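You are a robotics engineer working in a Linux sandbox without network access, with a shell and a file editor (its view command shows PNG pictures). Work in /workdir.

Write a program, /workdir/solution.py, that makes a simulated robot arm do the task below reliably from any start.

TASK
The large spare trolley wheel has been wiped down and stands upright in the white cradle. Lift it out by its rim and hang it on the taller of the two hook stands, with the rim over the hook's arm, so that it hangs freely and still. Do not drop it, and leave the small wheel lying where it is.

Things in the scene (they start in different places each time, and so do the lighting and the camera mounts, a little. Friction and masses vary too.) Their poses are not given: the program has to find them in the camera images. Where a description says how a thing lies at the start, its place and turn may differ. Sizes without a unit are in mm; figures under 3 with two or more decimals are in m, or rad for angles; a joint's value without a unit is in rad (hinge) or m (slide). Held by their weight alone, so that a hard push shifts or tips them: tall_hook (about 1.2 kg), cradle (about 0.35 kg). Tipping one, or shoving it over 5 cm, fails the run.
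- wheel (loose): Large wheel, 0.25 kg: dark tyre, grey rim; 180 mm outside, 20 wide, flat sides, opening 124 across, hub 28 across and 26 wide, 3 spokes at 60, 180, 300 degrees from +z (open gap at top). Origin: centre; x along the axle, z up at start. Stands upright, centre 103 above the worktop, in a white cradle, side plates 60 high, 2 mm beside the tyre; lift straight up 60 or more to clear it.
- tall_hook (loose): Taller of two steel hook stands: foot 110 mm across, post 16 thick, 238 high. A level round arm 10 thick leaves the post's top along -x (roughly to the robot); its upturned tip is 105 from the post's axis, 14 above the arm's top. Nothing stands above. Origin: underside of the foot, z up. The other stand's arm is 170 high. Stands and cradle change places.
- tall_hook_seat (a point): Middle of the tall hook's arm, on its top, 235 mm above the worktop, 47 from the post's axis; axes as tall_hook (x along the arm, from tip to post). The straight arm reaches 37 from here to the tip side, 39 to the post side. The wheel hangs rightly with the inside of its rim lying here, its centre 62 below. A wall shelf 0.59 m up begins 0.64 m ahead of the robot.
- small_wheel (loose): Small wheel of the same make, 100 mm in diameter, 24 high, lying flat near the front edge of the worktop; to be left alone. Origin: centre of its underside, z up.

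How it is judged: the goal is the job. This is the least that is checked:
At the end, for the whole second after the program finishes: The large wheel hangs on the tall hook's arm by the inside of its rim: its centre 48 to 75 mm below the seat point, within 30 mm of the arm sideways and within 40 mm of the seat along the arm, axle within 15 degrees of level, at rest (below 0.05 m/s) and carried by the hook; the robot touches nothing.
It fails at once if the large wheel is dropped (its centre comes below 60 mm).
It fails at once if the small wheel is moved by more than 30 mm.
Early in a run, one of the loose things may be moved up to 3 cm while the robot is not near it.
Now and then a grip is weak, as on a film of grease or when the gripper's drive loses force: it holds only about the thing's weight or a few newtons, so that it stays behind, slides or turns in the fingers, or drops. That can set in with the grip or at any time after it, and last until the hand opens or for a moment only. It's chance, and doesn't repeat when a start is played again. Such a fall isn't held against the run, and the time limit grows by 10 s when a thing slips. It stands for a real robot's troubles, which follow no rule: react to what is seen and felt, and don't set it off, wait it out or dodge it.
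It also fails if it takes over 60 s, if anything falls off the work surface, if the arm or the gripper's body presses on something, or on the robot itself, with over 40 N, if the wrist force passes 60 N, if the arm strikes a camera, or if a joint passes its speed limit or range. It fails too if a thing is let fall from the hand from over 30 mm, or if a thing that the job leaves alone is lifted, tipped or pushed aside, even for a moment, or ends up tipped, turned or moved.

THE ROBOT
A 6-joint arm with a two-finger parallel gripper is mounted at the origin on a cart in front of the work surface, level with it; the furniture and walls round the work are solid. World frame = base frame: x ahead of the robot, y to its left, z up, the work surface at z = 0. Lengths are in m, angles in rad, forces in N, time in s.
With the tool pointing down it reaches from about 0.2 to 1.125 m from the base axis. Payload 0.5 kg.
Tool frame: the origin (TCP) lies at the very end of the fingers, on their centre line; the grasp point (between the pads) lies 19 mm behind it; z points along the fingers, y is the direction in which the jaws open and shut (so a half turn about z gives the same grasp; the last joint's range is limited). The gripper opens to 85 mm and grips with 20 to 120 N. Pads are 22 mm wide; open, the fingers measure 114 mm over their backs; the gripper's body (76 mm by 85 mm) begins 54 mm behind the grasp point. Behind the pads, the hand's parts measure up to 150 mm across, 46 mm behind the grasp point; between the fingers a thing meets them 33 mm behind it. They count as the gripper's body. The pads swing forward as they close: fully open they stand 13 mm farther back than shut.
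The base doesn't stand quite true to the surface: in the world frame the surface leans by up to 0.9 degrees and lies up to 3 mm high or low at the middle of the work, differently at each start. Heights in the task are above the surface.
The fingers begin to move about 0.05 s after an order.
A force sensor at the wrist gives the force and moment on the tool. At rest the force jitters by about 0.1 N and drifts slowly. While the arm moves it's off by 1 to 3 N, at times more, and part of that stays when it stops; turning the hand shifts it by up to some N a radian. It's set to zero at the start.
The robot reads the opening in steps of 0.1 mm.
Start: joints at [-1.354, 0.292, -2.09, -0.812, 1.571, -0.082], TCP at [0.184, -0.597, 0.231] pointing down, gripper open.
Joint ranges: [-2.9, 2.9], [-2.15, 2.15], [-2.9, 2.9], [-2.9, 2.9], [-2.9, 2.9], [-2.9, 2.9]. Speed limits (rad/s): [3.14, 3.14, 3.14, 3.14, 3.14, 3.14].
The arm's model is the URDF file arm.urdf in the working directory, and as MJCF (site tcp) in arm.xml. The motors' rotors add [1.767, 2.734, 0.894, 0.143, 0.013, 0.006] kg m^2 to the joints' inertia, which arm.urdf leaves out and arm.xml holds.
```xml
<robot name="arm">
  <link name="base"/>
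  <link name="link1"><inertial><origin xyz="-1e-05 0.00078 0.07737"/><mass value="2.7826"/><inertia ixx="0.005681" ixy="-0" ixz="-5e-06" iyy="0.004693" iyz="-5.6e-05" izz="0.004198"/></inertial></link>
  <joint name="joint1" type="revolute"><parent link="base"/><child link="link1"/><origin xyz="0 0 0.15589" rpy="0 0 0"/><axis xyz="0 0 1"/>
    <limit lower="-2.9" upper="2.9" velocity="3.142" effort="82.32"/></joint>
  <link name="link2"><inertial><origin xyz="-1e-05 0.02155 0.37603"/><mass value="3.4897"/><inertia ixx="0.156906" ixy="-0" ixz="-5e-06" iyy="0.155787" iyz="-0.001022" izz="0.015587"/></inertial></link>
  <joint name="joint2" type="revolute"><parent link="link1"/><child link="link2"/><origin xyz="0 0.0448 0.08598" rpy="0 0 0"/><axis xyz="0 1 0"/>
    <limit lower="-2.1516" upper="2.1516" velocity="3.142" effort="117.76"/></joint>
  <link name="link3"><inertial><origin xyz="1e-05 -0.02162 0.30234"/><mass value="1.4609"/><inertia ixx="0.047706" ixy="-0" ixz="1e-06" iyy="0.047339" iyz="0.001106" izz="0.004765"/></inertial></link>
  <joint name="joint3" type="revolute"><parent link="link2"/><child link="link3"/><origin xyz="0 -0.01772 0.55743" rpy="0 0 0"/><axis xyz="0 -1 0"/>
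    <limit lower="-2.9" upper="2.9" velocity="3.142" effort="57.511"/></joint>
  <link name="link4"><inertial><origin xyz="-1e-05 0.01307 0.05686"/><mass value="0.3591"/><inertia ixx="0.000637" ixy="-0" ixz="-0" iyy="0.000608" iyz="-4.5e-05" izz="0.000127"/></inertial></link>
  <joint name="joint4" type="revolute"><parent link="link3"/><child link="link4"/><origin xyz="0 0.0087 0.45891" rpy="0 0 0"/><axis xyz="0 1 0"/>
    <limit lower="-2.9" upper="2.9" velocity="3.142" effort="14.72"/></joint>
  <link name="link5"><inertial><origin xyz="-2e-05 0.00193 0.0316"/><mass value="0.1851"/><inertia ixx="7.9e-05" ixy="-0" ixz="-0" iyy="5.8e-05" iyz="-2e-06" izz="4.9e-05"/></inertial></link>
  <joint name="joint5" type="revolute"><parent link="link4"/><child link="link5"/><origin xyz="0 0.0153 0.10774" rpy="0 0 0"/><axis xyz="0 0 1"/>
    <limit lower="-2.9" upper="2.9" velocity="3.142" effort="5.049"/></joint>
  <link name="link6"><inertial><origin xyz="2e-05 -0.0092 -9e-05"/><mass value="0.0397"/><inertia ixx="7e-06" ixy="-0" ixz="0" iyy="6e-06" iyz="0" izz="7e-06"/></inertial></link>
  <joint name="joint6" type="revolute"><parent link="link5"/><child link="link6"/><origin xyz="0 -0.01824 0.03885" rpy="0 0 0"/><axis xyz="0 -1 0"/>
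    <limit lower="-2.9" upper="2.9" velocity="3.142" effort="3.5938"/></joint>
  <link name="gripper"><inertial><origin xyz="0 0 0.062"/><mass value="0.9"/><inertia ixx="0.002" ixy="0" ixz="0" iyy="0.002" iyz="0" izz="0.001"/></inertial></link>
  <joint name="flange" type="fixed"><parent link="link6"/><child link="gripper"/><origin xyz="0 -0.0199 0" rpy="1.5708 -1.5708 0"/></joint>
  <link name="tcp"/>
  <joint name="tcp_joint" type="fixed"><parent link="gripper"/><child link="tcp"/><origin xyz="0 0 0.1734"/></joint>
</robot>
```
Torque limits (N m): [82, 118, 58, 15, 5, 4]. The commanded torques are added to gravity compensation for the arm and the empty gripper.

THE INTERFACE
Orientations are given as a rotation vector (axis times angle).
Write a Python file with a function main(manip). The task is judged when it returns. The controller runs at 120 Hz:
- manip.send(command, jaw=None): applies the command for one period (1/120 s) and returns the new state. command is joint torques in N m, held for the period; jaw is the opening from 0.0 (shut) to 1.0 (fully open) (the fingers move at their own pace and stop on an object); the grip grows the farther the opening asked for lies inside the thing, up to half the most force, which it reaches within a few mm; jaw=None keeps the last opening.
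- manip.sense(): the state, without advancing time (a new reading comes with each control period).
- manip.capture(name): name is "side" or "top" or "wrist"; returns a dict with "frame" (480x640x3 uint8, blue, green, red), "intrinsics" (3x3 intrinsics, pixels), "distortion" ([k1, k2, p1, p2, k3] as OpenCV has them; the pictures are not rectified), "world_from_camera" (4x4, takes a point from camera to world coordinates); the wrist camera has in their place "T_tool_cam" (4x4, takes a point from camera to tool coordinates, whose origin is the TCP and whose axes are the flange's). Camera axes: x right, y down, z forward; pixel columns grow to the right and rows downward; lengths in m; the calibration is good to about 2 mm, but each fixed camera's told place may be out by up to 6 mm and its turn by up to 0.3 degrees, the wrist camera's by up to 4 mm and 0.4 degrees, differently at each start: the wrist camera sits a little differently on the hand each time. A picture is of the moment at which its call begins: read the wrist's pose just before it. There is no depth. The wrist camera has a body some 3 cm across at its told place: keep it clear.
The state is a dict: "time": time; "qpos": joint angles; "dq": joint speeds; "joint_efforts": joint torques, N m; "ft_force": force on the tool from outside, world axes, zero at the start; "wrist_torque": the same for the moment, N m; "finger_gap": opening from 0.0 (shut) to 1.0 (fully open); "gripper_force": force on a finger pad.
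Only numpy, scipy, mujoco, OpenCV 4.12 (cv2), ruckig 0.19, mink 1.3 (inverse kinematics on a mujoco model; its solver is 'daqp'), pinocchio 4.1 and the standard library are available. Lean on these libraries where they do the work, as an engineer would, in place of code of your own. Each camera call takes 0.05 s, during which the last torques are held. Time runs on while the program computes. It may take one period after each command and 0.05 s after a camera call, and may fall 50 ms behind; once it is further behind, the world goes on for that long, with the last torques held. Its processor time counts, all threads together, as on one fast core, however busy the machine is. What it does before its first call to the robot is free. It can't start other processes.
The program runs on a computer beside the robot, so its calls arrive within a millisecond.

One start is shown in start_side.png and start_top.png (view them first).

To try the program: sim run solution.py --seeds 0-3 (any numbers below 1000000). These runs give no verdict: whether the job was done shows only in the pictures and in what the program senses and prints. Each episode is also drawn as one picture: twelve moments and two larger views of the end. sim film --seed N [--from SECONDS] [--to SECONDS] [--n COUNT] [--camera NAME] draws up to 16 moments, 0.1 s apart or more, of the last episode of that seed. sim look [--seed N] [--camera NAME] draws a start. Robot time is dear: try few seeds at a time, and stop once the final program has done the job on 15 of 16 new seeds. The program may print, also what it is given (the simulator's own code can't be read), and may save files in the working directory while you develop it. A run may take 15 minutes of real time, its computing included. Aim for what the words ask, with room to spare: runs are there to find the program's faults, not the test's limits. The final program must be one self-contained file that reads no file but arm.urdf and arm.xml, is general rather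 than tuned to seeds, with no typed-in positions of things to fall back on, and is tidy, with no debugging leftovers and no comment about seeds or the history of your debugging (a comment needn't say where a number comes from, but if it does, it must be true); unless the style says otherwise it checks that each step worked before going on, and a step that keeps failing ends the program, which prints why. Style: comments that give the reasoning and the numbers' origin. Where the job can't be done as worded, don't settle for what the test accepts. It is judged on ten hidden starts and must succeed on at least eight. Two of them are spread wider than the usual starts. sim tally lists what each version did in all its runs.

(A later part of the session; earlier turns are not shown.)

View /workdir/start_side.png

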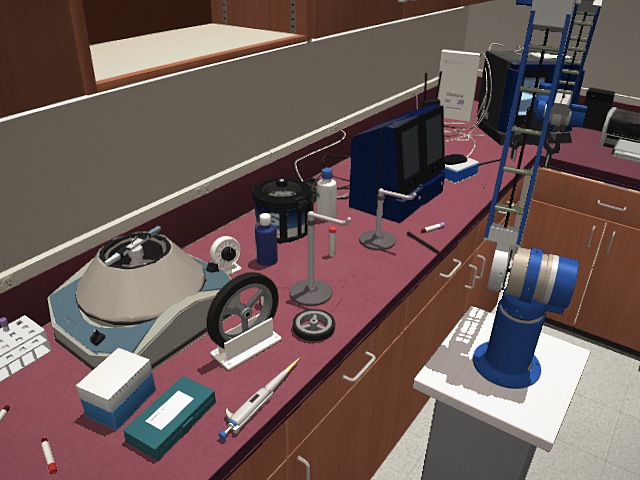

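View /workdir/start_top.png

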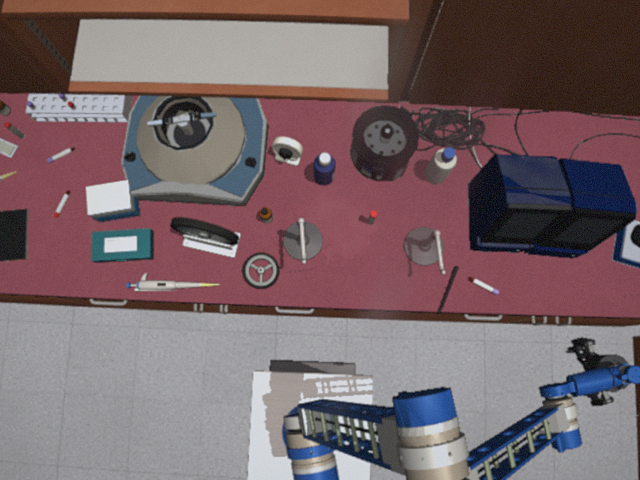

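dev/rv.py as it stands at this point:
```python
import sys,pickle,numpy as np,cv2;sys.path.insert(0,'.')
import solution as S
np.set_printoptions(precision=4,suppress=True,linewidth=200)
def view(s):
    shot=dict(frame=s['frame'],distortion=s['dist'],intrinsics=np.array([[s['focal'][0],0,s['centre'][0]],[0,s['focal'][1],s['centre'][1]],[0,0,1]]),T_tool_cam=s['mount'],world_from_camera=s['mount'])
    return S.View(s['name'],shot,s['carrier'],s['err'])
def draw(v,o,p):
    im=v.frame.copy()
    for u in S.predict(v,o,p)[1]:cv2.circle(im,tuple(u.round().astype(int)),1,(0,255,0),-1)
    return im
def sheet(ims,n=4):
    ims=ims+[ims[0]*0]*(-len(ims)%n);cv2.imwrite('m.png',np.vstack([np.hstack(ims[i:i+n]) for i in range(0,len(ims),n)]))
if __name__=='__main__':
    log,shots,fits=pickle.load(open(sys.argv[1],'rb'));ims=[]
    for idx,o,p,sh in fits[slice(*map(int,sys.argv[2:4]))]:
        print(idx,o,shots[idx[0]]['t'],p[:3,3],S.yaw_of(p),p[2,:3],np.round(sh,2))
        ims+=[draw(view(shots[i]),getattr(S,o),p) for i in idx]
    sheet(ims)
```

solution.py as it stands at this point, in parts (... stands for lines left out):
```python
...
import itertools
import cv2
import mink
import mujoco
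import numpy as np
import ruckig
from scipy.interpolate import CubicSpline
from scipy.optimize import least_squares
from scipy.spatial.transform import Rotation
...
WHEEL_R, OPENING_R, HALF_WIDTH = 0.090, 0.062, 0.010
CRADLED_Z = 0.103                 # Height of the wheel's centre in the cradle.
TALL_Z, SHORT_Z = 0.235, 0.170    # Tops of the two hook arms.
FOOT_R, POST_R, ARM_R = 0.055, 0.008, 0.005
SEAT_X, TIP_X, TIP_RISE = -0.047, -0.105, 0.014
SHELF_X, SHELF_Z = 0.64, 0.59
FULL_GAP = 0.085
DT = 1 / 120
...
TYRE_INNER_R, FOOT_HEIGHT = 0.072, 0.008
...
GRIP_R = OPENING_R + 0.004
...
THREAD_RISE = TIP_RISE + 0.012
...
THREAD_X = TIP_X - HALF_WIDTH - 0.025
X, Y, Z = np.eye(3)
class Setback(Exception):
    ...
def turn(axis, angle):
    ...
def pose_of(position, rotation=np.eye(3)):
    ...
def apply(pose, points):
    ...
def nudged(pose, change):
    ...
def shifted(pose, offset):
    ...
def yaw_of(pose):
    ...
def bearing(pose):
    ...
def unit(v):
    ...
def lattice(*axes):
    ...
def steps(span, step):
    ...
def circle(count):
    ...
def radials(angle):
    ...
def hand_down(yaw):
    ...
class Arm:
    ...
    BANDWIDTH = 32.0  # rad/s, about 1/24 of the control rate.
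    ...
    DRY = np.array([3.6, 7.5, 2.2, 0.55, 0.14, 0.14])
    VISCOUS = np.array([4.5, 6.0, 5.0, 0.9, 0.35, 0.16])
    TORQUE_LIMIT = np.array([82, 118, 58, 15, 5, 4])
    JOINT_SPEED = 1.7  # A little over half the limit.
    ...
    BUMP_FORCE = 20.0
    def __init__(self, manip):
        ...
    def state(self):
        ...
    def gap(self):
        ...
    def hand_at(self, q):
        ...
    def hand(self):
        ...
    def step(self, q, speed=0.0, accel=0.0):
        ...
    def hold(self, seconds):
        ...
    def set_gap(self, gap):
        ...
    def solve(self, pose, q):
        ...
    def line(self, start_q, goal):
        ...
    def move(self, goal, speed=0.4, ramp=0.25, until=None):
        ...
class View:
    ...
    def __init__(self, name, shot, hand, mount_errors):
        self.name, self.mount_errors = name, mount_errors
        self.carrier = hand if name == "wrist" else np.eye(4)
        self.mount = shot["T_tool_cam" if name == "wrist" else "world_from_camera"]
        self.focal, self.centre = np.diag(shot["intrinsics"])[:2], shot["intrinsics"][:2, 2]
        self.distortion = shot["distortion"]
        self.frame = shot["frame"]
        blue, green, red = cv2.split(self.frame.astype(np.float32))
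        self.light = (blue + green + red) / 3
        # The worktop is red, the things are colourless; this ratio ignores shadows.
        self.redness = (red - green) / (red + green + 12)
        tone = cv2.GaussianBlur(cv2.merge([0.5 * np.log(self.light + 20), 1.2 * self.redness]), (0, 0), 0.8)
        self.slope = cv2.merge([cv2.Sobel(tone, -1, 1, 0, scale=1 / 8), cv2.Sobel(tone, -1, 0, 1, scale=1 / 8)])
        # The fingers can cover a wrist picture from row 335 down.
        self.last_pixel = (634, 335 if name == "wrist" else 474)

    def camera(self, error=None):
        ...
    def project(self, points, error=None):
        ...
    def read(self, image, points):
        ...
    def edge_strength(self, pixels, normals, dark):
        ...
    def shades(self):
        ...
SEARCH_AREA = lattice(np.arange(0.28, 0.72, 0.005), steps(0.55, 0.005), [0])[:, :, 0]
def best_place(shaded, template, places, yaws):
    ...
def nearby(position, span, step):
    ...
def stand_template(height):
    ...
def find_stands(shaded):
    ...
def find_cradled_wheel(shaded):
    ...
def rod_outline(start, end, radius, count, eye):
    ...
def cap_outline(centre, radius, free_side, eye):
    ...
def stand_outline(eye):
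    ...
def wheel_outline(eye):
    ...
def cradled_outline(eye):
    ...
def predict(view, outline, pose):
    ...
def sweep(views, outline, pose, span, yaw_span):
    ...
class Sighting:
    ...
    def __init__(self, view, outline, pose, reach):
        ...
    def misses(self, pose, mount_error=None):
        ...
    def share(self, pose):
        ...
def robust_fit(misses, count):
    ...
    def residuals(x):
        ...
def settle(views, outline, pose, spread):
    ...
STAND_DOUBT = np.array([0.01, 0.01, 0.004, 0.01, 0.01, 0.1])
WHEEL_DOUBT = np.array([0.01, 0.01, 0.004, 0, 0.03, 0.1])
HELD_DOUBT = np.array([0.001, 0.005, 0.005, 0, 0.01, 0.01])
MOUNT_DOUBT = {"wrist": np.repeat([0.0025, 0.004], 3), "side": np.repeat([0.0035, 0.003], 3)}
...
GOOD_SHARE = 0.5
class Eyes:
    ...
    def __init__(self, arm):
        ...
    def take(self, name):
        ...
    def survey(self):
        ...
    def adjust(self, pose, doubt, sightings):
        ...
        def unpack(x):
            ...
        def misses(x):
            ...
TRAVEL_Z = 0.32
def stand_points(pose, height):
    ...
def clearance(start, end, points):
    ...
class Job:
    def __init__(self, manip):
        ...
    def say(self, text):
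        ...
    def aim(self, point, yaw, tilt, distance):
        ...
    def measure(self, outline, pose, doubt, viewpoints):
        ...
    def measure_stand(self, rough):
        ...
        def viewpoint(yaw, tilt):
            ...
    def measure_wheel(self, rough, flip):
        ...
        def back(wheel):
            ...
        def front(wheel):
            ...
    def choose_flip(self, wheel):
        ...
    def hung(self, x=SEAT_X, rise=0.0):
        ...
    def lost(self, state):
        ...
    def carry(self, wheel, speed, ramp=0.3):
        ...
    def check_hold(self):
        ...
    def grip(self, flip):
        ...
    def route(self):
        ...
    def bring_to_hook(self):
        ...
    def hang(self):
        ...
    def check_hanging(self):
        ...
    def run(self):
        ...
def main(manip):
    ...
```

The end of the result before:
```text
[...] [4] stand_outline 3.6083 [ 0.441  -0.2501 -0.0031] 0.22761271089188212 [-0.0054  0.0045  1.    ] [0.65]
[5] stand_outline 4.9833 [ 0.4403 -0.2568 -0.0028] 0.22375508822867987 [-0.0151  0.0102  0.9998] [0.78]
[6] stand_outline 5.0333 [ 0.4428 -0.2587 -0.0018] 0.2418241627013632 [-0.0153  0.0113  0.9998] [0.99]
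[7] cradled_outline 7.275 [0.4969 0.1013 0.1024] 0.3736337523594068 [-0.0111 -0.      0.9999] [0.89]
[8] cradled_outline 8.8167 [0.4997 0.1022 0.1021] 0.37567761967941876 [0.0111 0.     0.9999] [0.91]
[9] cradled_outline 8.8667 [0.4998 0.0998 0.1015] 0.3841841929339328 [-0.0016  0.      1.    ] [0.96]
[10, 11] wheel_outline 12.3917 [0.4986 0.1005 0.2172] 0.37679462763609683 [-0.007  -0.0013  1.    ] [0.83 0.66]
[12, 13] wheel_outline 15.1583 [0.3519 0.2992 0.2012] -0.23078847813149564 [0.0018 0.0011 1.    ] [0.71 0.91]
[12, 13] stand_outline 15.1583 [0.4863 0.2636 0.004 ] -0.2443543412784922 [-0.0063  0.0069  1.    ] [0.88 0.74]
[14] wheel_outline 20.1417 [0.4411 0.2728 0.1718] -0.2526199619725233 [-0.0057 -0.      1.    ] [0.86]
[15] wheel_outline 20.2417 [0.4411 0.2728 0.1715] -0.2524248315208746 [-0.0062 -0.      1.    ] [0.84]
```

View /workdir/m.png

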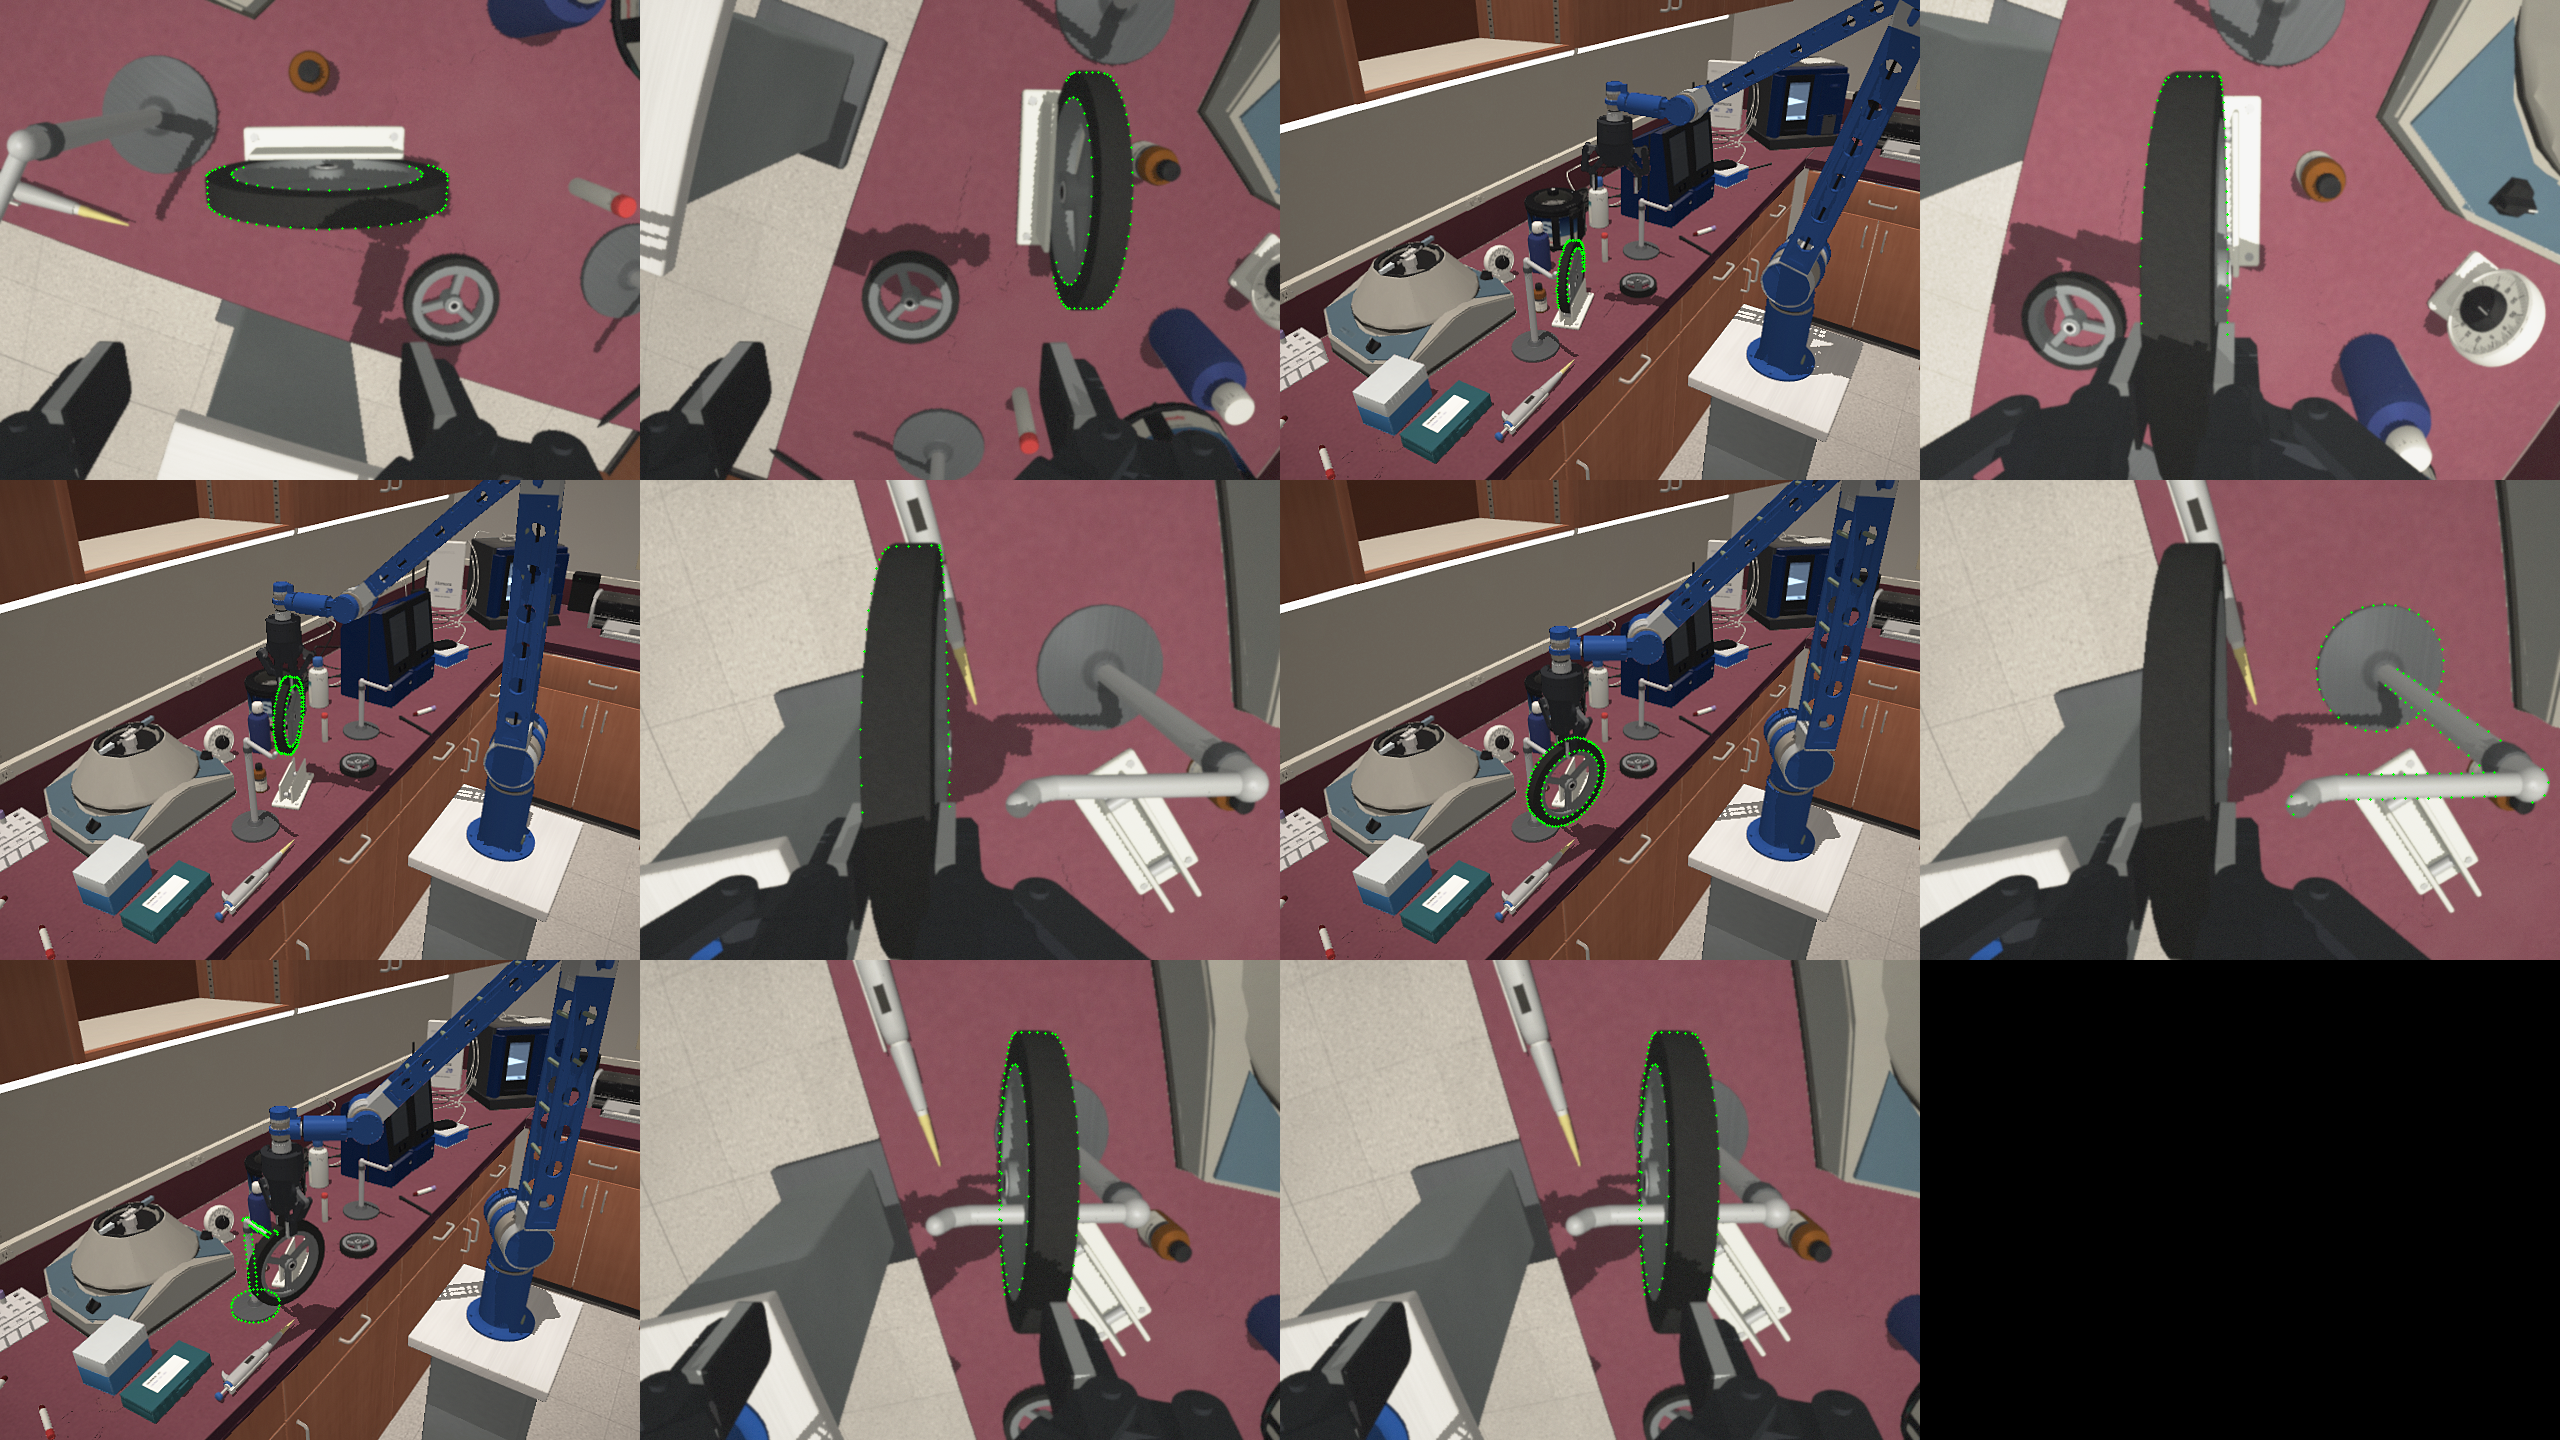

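```bash
cd /workdir; cat > dev/rp.py <<'E'
import sys;sys.path.insert(0,'dev')
from rv import *
def replay(f):
    log,shots,fits=pickle.load(open(f,'rb'))
    E=S.Eyes(None);V={}
    def v(i):
        if i not in V:V[i]=view(shots[i]);V[i].mount_errors=E.mount_errors
        return V[i]
    out=[]
    for fs,o,d in((fits[:4],S.stand_outline,S.STAND_DOUBT),(fits[4:7],S.cradled_outline,S.WHEEL_DOUBT)):
        ss=[S.settle([v(i[0])],o,p,d)[1][0] for i,_,p,_ in fs];p=E.adjust(fs[0][2],d,ss);out.append(p)
        print(p[:3,3],[round(s.share(p),2) for s in ss],'mean miss',np.array([np.median(s.misses(p)) for s in ss]).round(2),np.array([np.median(abs(s.misses(p))) for s in ss]).round(2))
    print(E.mount_errors['wrist']*1e3)
    for i,o,p,_ in fits[7:9]:
        p,s=S.settle([v(k) for k in i],S.wheel_outline,p,S.HELD_DOUBT);print('held',(np.linalg.inv(v(i[0]).carrier)@p)[:3,3],[np.median(x.misses(p)).round(2) for x in s])
    i,o,p,_=fits[-1];p,s=S.settle([v(i[0])],S.wheel_outline,p,S.WHEEL_DOUBT);print('hung',S.apply(np.linalg.inv(out[0]),p[:3,3])-[-.047,0,.173])
if __name__=='__main__':
    for f in sys.argv[1:]:replay(f)
E
python dev/rp.py dev/r_15456615.pkl
python - <<'E'
s=open('solution.py').read()
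s=s.replace("""        tone = cv2.GaussianBlur(cv2.merge([0.5 * np.log(self.light + 20), 1.2 * self.redness]), (0, 0), 0.8)
""","""        # Edges are sought in plain pixel values: a ratio would pull them to the dark side.
        tone = cv2.GaussianBlur(cv2.merge([self.light, red - green]), (0, 0), 0.8) / (1.5 * self.light.mean())
""")
open('solution.py','w').write(s)
E
python dev/rp.py dev/r_15456615.pkl
python - <<'E'
import pickle,numpy as np
np.set_printoptions(precision=3,suppress=True,linewidth=200)
log,_,_=pickle.load(open('dev/r_15456615.pkl','rb'))
print(abs(log[:,1:7]-log[:,7:13]).max(0))
k=(log[:,0]>10)&(log[:,0]<19);print(log[k][::12][:,[0,13,14,15,16,17,18,19,20,21]])
E
```

```text
[0.4859 0.2635 0.0036] [np.float64(0.76), np.float64(0.89), np.float64(0.82), np.float64(0.98)] mean miss [-0.19  0.01 -0.05  0.13] [0.34 0.31 0.43 0.21]
[0.4979 0.102  0.1033] [np.float64(0.88), np.float64(0.84), np.float64(0.96)] mean miss [0.32 0.33 0.24] [0.57 0.55 0.32]
[-2.0281 -4.3069 -1.7924 -2.34    3.2735  4.3888]
held [-0.0012  0.0002  0.0634] [np.float64(0.14), np.float64(0.03)]
held [0.0027 0.0005 0.0661] [np.float64(0.29), np.float64(0.3)]
hung [ 0.0007 -0.0003 -0.0051]
[0.4858 0.2635 0.0035] [np.float64(0.76), np.float64(0.86), np.float64(0.89), np.float64(0.99)] mean miss [-0.06  0.02  0.04  0.17] [0.24 0.25 0.28 0.21]
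[0.4978 0.102  0.1033] [np.float64(0.96), np.float64(0.88), np.float64(0.94)] mean miss [0.24 0.21 0.1 ] [0.48 0.49 0.25]
[-1.8354 -4.2226 -1.0588 -1.8261  2.789   4.2816]
held [-0.0011  0.0003  0.0636] [np.float64(0.13), np.float64(-0.04)]
held [0.0026 0.0006 0.0661] [np.float64(0.37), np.float64(0.24)]
hung [ 0.0007 -0.0003 -0.0042]
[0.009 0.007 0.005 0.007 0.012 0.025]
[[10.008 -0.76  -2.063  0.34  -0.095  0.005  0.024  0.706  0.     0.706]
 [10.108 -0.346 -2.478  0.393 -0.073  0.019  0.032  0.706  0.     0.706]
 [10.208 -0.962 -2.188  0.17  -0.082  0.029  0.034  0.706  0.     0.706]
 [10.308 -0.468 -2.797  0.421 -0.089  0.011  0.007  0.706  0.     0.706]
 [10.408 -0.84  -2.138  0.001 -0.085  0.012  0.015  0.706  0.     0.706]
 [10.508 -0.472 -2.401 -0.174 -0.078  0.004  0.018  0.706  0.     0.706]
 [10.608 -0.543 -2.538  0.095 -0.084  0.023  0.017  0.706  0.     0.706]
 [10.708 -0.322 -2.44   0.443 -0.085  0.001  0.02   0.706  0.     0.   ]
 [10.808 -0.472 -2.396  0.323 -0.071  0.015  0.016  0.609  0.     0.   ]
 [10.908 -0.25  -2.333  0.386 -0.08   0.005  0.018  0.435  0.     0.   ]
 [11.008 -1.789 -2.556  2.139 -0.182  0.363 -0.001  0.257  1.079  0.   ]
 [11.108 -1.888 -2.423  5.762 -0.157  0.438 -0.017  0.221 60.396  0.   ]
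 [11.208 -0.711 -2.292  0.043 -0.127  0.169  0.005  0.221 59.693  0.   ]
 [11.308 -0.816 -2.753 -2.52  -0.083  0.033  0.026  0.221 59.419  0.   ]
 [11.408 -0.107 -2.995 -2.902 -0.073  0.004  0.013  0.221 59.42   0.   ]
 [11.508 -0.292 -2.389 -2.557 -0.088  0.021  0.02   0.221 59.42   0.   ]
 [11.608 -0.778 -2.634 -1.644 -0.075  0.003  0.03   0.221 59.42   0.   ]
 [11.708 -0.37  -2.629 -1.591 -0.086 -0.007  0.033  0.221 59.42   0.   ]
 [11.808 -0.706 -2.639 -1.577 -0.077  0.015  0.023  0.221 59.42   0.   ]
 [11.908  0.131 -2.431 -1.08  -0.078 -0.001  0.018  0.221 59.421  0.   ]
 [12.008 -0.48  -2.773 -1.625 -0.09   0.005  0.025  0.221 59.422  0.   ]
 [12.108 -0.26  -2.394 -1.025 -0.071  0.003  0.024  0.221 59.422  0.   ]
 [12.208 -0.472 -2.398 -1.358 -0.086  0.018  0.036  0.221 59.422  0.   ]
 [12.308 -0.375 -2.299 -1.629 -0.07  -0.015  0.016  0.221 59.421  0.   ]
 [12.508 -0.41  -2.098 -1.868 -0.09   0.013  0.018  0.221 59.42   0.   ]
 [12.608  0.883 -2.219 -0.729 -0.098 -0.16   0.02   0.221 59.45   0.   ]
 [12.708  0.366 -3.229 -1.387 -0.101 -0.09   0.027  0.221 59.446  0.   ]
 [12.808 -0.038 -2.475 -1.655 -0.11  -0.075  0.02   0.221 59.438  0.   ]
 [12.908 -0.357 -2.608 -2.047 -0.095 -0.006  0.017  0.221 59.429  0.   ]
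 [13.008 -0.394 -3.236 -1.694 -0.075  0.021  0.028  0.221 59.428  0.   ]
 [13.108 -0.553 -1.817 -1.704 -0.073  0.019  0.014  0.221 59.426  0.   ]
 [13.208 -0.408 -2.668 -1.559 -0.072  0.02   0.032  0.221 59.426  0.   ]
 [13.308 -1.044 -2.188 -2.066 -0.064  0.083  0.022  0.221 59.389  0.   ]
 [13.408 -1.374 -1.505 -1.868 -0.043  0.121  0.024  0.231 30.154  0.   ]
 [13.508 -1.936 -1.307 -1.764 -0.032  0.126  0.015  0.231 29.345  0.   ]
 [13.608 -1.52  -1.898 -1.808 -0.048  0.095  0.033  0.231 29.337  0.   ]
 [13.708 -1.188 -2.369 -1.757 -0.081  0.057  0.032  0.231 29.335  0.   ]
 [13.808 -1.317 -3.066 -0.954 -0.149  0.049  0.025  0.231 29.335  0.   ]
 [13.908 -1.674 -3.545 -1.682 -0.18   0.084  0.023  0.231 29.186  0.   ]
 [14.008 -1.41  -3.241 -1.186 -0.175  0.05   0.024  0.231 28.926  0.   ]
 [14.108 -1.074 -2.331 -1.111 -0.108  0.038  0.008  0.231 28.915  0.   ]
 [14.208 -0.66  -1.947 -1.473 -0.061  0.033  0.021  0.231 28.915  0.   ]
 [14.308 -1.051 -0.991 -1.364  0.017  0.023  0.018  0.231 28.908  0.   ]
 [14.408 -0.272 -1.58  -1.754  0.01   0.012  0.014  0.231 28.573  0.   ]
 [14.508 -0.907 -1.27  -1.217 -0.007  0.023  0.019  0.231 27.643  0.   ]
 [14.608 -1.044 -2.455 -1.696 -0.075  0.022  0.016  0.231 26.696  0.   ]
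 [14.708 -1.815 -2.703 -1.544 -0.138  0.102  0.018  0.231 26.628  0.   ]
 [14.808 -0.788 -1.77  -0.929 -0.045  0.024  0.022  0.231 26.567  0.   ]
 [14.908 -1.289 -2.395 -2.295 -0.073  0.043  0.041  0.231 26.546  0.   ]
 [15.008 -1.292 -2.071 -2.171 -0.1    0.067  0.016  0.231 28.617  0.   ]
 [15.108 -1.005 -2.025 -1.441 -0.091  0.041  0.026  0.231 28.768  0.   ]
 [15.408 -1.079 -2.184 -1.391 -0.066  0.044  0.016  0.231 28.764  0.   ]
 [15.508 -1.201 -2.302 -1.494 -0.079  0.037  0.014  0.231 28.759  0.   ]
 [15.608 -0.876 -2.041 -2.001 -0.06   0.054  0.024  0.231 28.721  0.   ]
 [15.708 -0.865 -1.629 -1.635 -0.039  0.081  0.014  0.231 28.738  0.   ]
 [15.808 -1.659 -2.19  -1.711 -0.079  0.108  0.024  0.231 28.721  0.   ]
 [15.908 -1.385 -1.468 -2.009 -0.046  0.093  0.014  0.231 28.732  0.   ]
 [16.008 -1.66  -1.89  -1.096 -0.075  0.075  0.024  0.231 28.734  0.   ]
 [16.108 -1.116 -2.118 -1.32  -0.077  0.038  0.034  0.231 28.735  0.   ]
 [16.208 -1.105 -2.513 -1.894 -0.07   0.054  0.029  0.231 28.736  0.   ]
 [16.308 -1.224 -2.498 -1.452 -0.048  0.033  0.023  0.231 28.738  0.   ]
 [16.408 -1.386 -2.391 -1.503 -0.067  0.036  0.022  0.231 28.74   0.   ]
 [16.508 -0.609 -1.772 -1.519 -0.074  0.002  0.033  0.231 28.738  0.   ]
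 [16.608 -0.642 -2.109 -1.78  -0.083 -0.02   0.03   0.231 28.739  0.   ]
 [16.708 -0.84  -1.837 -1.681 -0.08  -0.003  0.029  0.231 28.74   0.   ]
 [16.808 -1.331 -1.865 -1.88  -0.071  0.059  0.016  0.231 28.739  0.   ]
 [16.908 -1.407 -2.284 -1.296 -0.081  0.063  0.018  0.231 28.746  0.   ]
 [17.008 -0.837 -2.539 -0.894 -0.089  0.023  0.02   0.231 28.75   0.   ]
 [17.108 -1.048 -1.937 -0.932 -0.07   0.032  0.015  0.231 28.74   0.   ]
 [17.208 -1.025 -2.17  -1.898 -0.077  0.043  0.024  0.231 28.74   0.   ]
 [17.308 -1.333 -2.203 -2.076 -0.078  0.044  0.023  0.231 28.739  0.   ]
 [17.408 -0.682 -2.164 -1.51  -0.072 -0.     0.022  0.231 28.753  0.   ]
 [17.508 -1.247 -2.505 -1.962 -0.078  0.058  0.023  0.231 28.746  0.   ]
 [17.608 -1.15  -2.254 -1.122 -0.087  0.043  0.023  0.231 28.753  0.   ]
 [17.708 -1.367 -2.197 -1.748 -0.078  0.04   0.036  0.231 28.748  0.   ]
 [17.808 -1.2   -1.978 -1.614 -0.079  0.051  0.017  0.231 28.749  0.   ]
 [17.908 -1.108 -1.887 -1.767 -0.073  0.028  0.016  0.231 28.749  0.   ]
 [18.008 -1.045 -2.003 -1.48  -0.079  0.037  0.023  0.231 28.749  0.   ]
 [18.108 -1.71  -2.408  1.7   -0.168  0.183  0.028  0.231 29.111  0.   ]
 [18.208 -1.048 -2.107  0.438 -0.098  0.032  0.021  0.231 28.972  0.471]
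 [18.308 -1.167 -2.329  0.203 -0.078  0.06   0.006  0.386  0.     0.471]
 [18.408 -0.819 -2.208  0.554 -0.073  0.023  0.015  0.471  0.     0.471]
 [18.508 -0.945 -2.195  0.47  -0.093  0.048  0.026  0.471  0.     0.471]
 [18.608 -1.363 -1.966 -0.875 -0.087  0.036  0.016  0.471  0.     0.471]
 [18.708 -0.965 -1.949 -0.257 -0.082  0.038  0.018  0.471  0.     0.471]
 [18.808 -0.582 -1.158  0.312 -0.07   0.035  0.019  0.471  0.     0.471]
 [18.908 -0.659 -2.241  0.139 -0.084  0.026  0.035  0.471  0.     0.471]]
```

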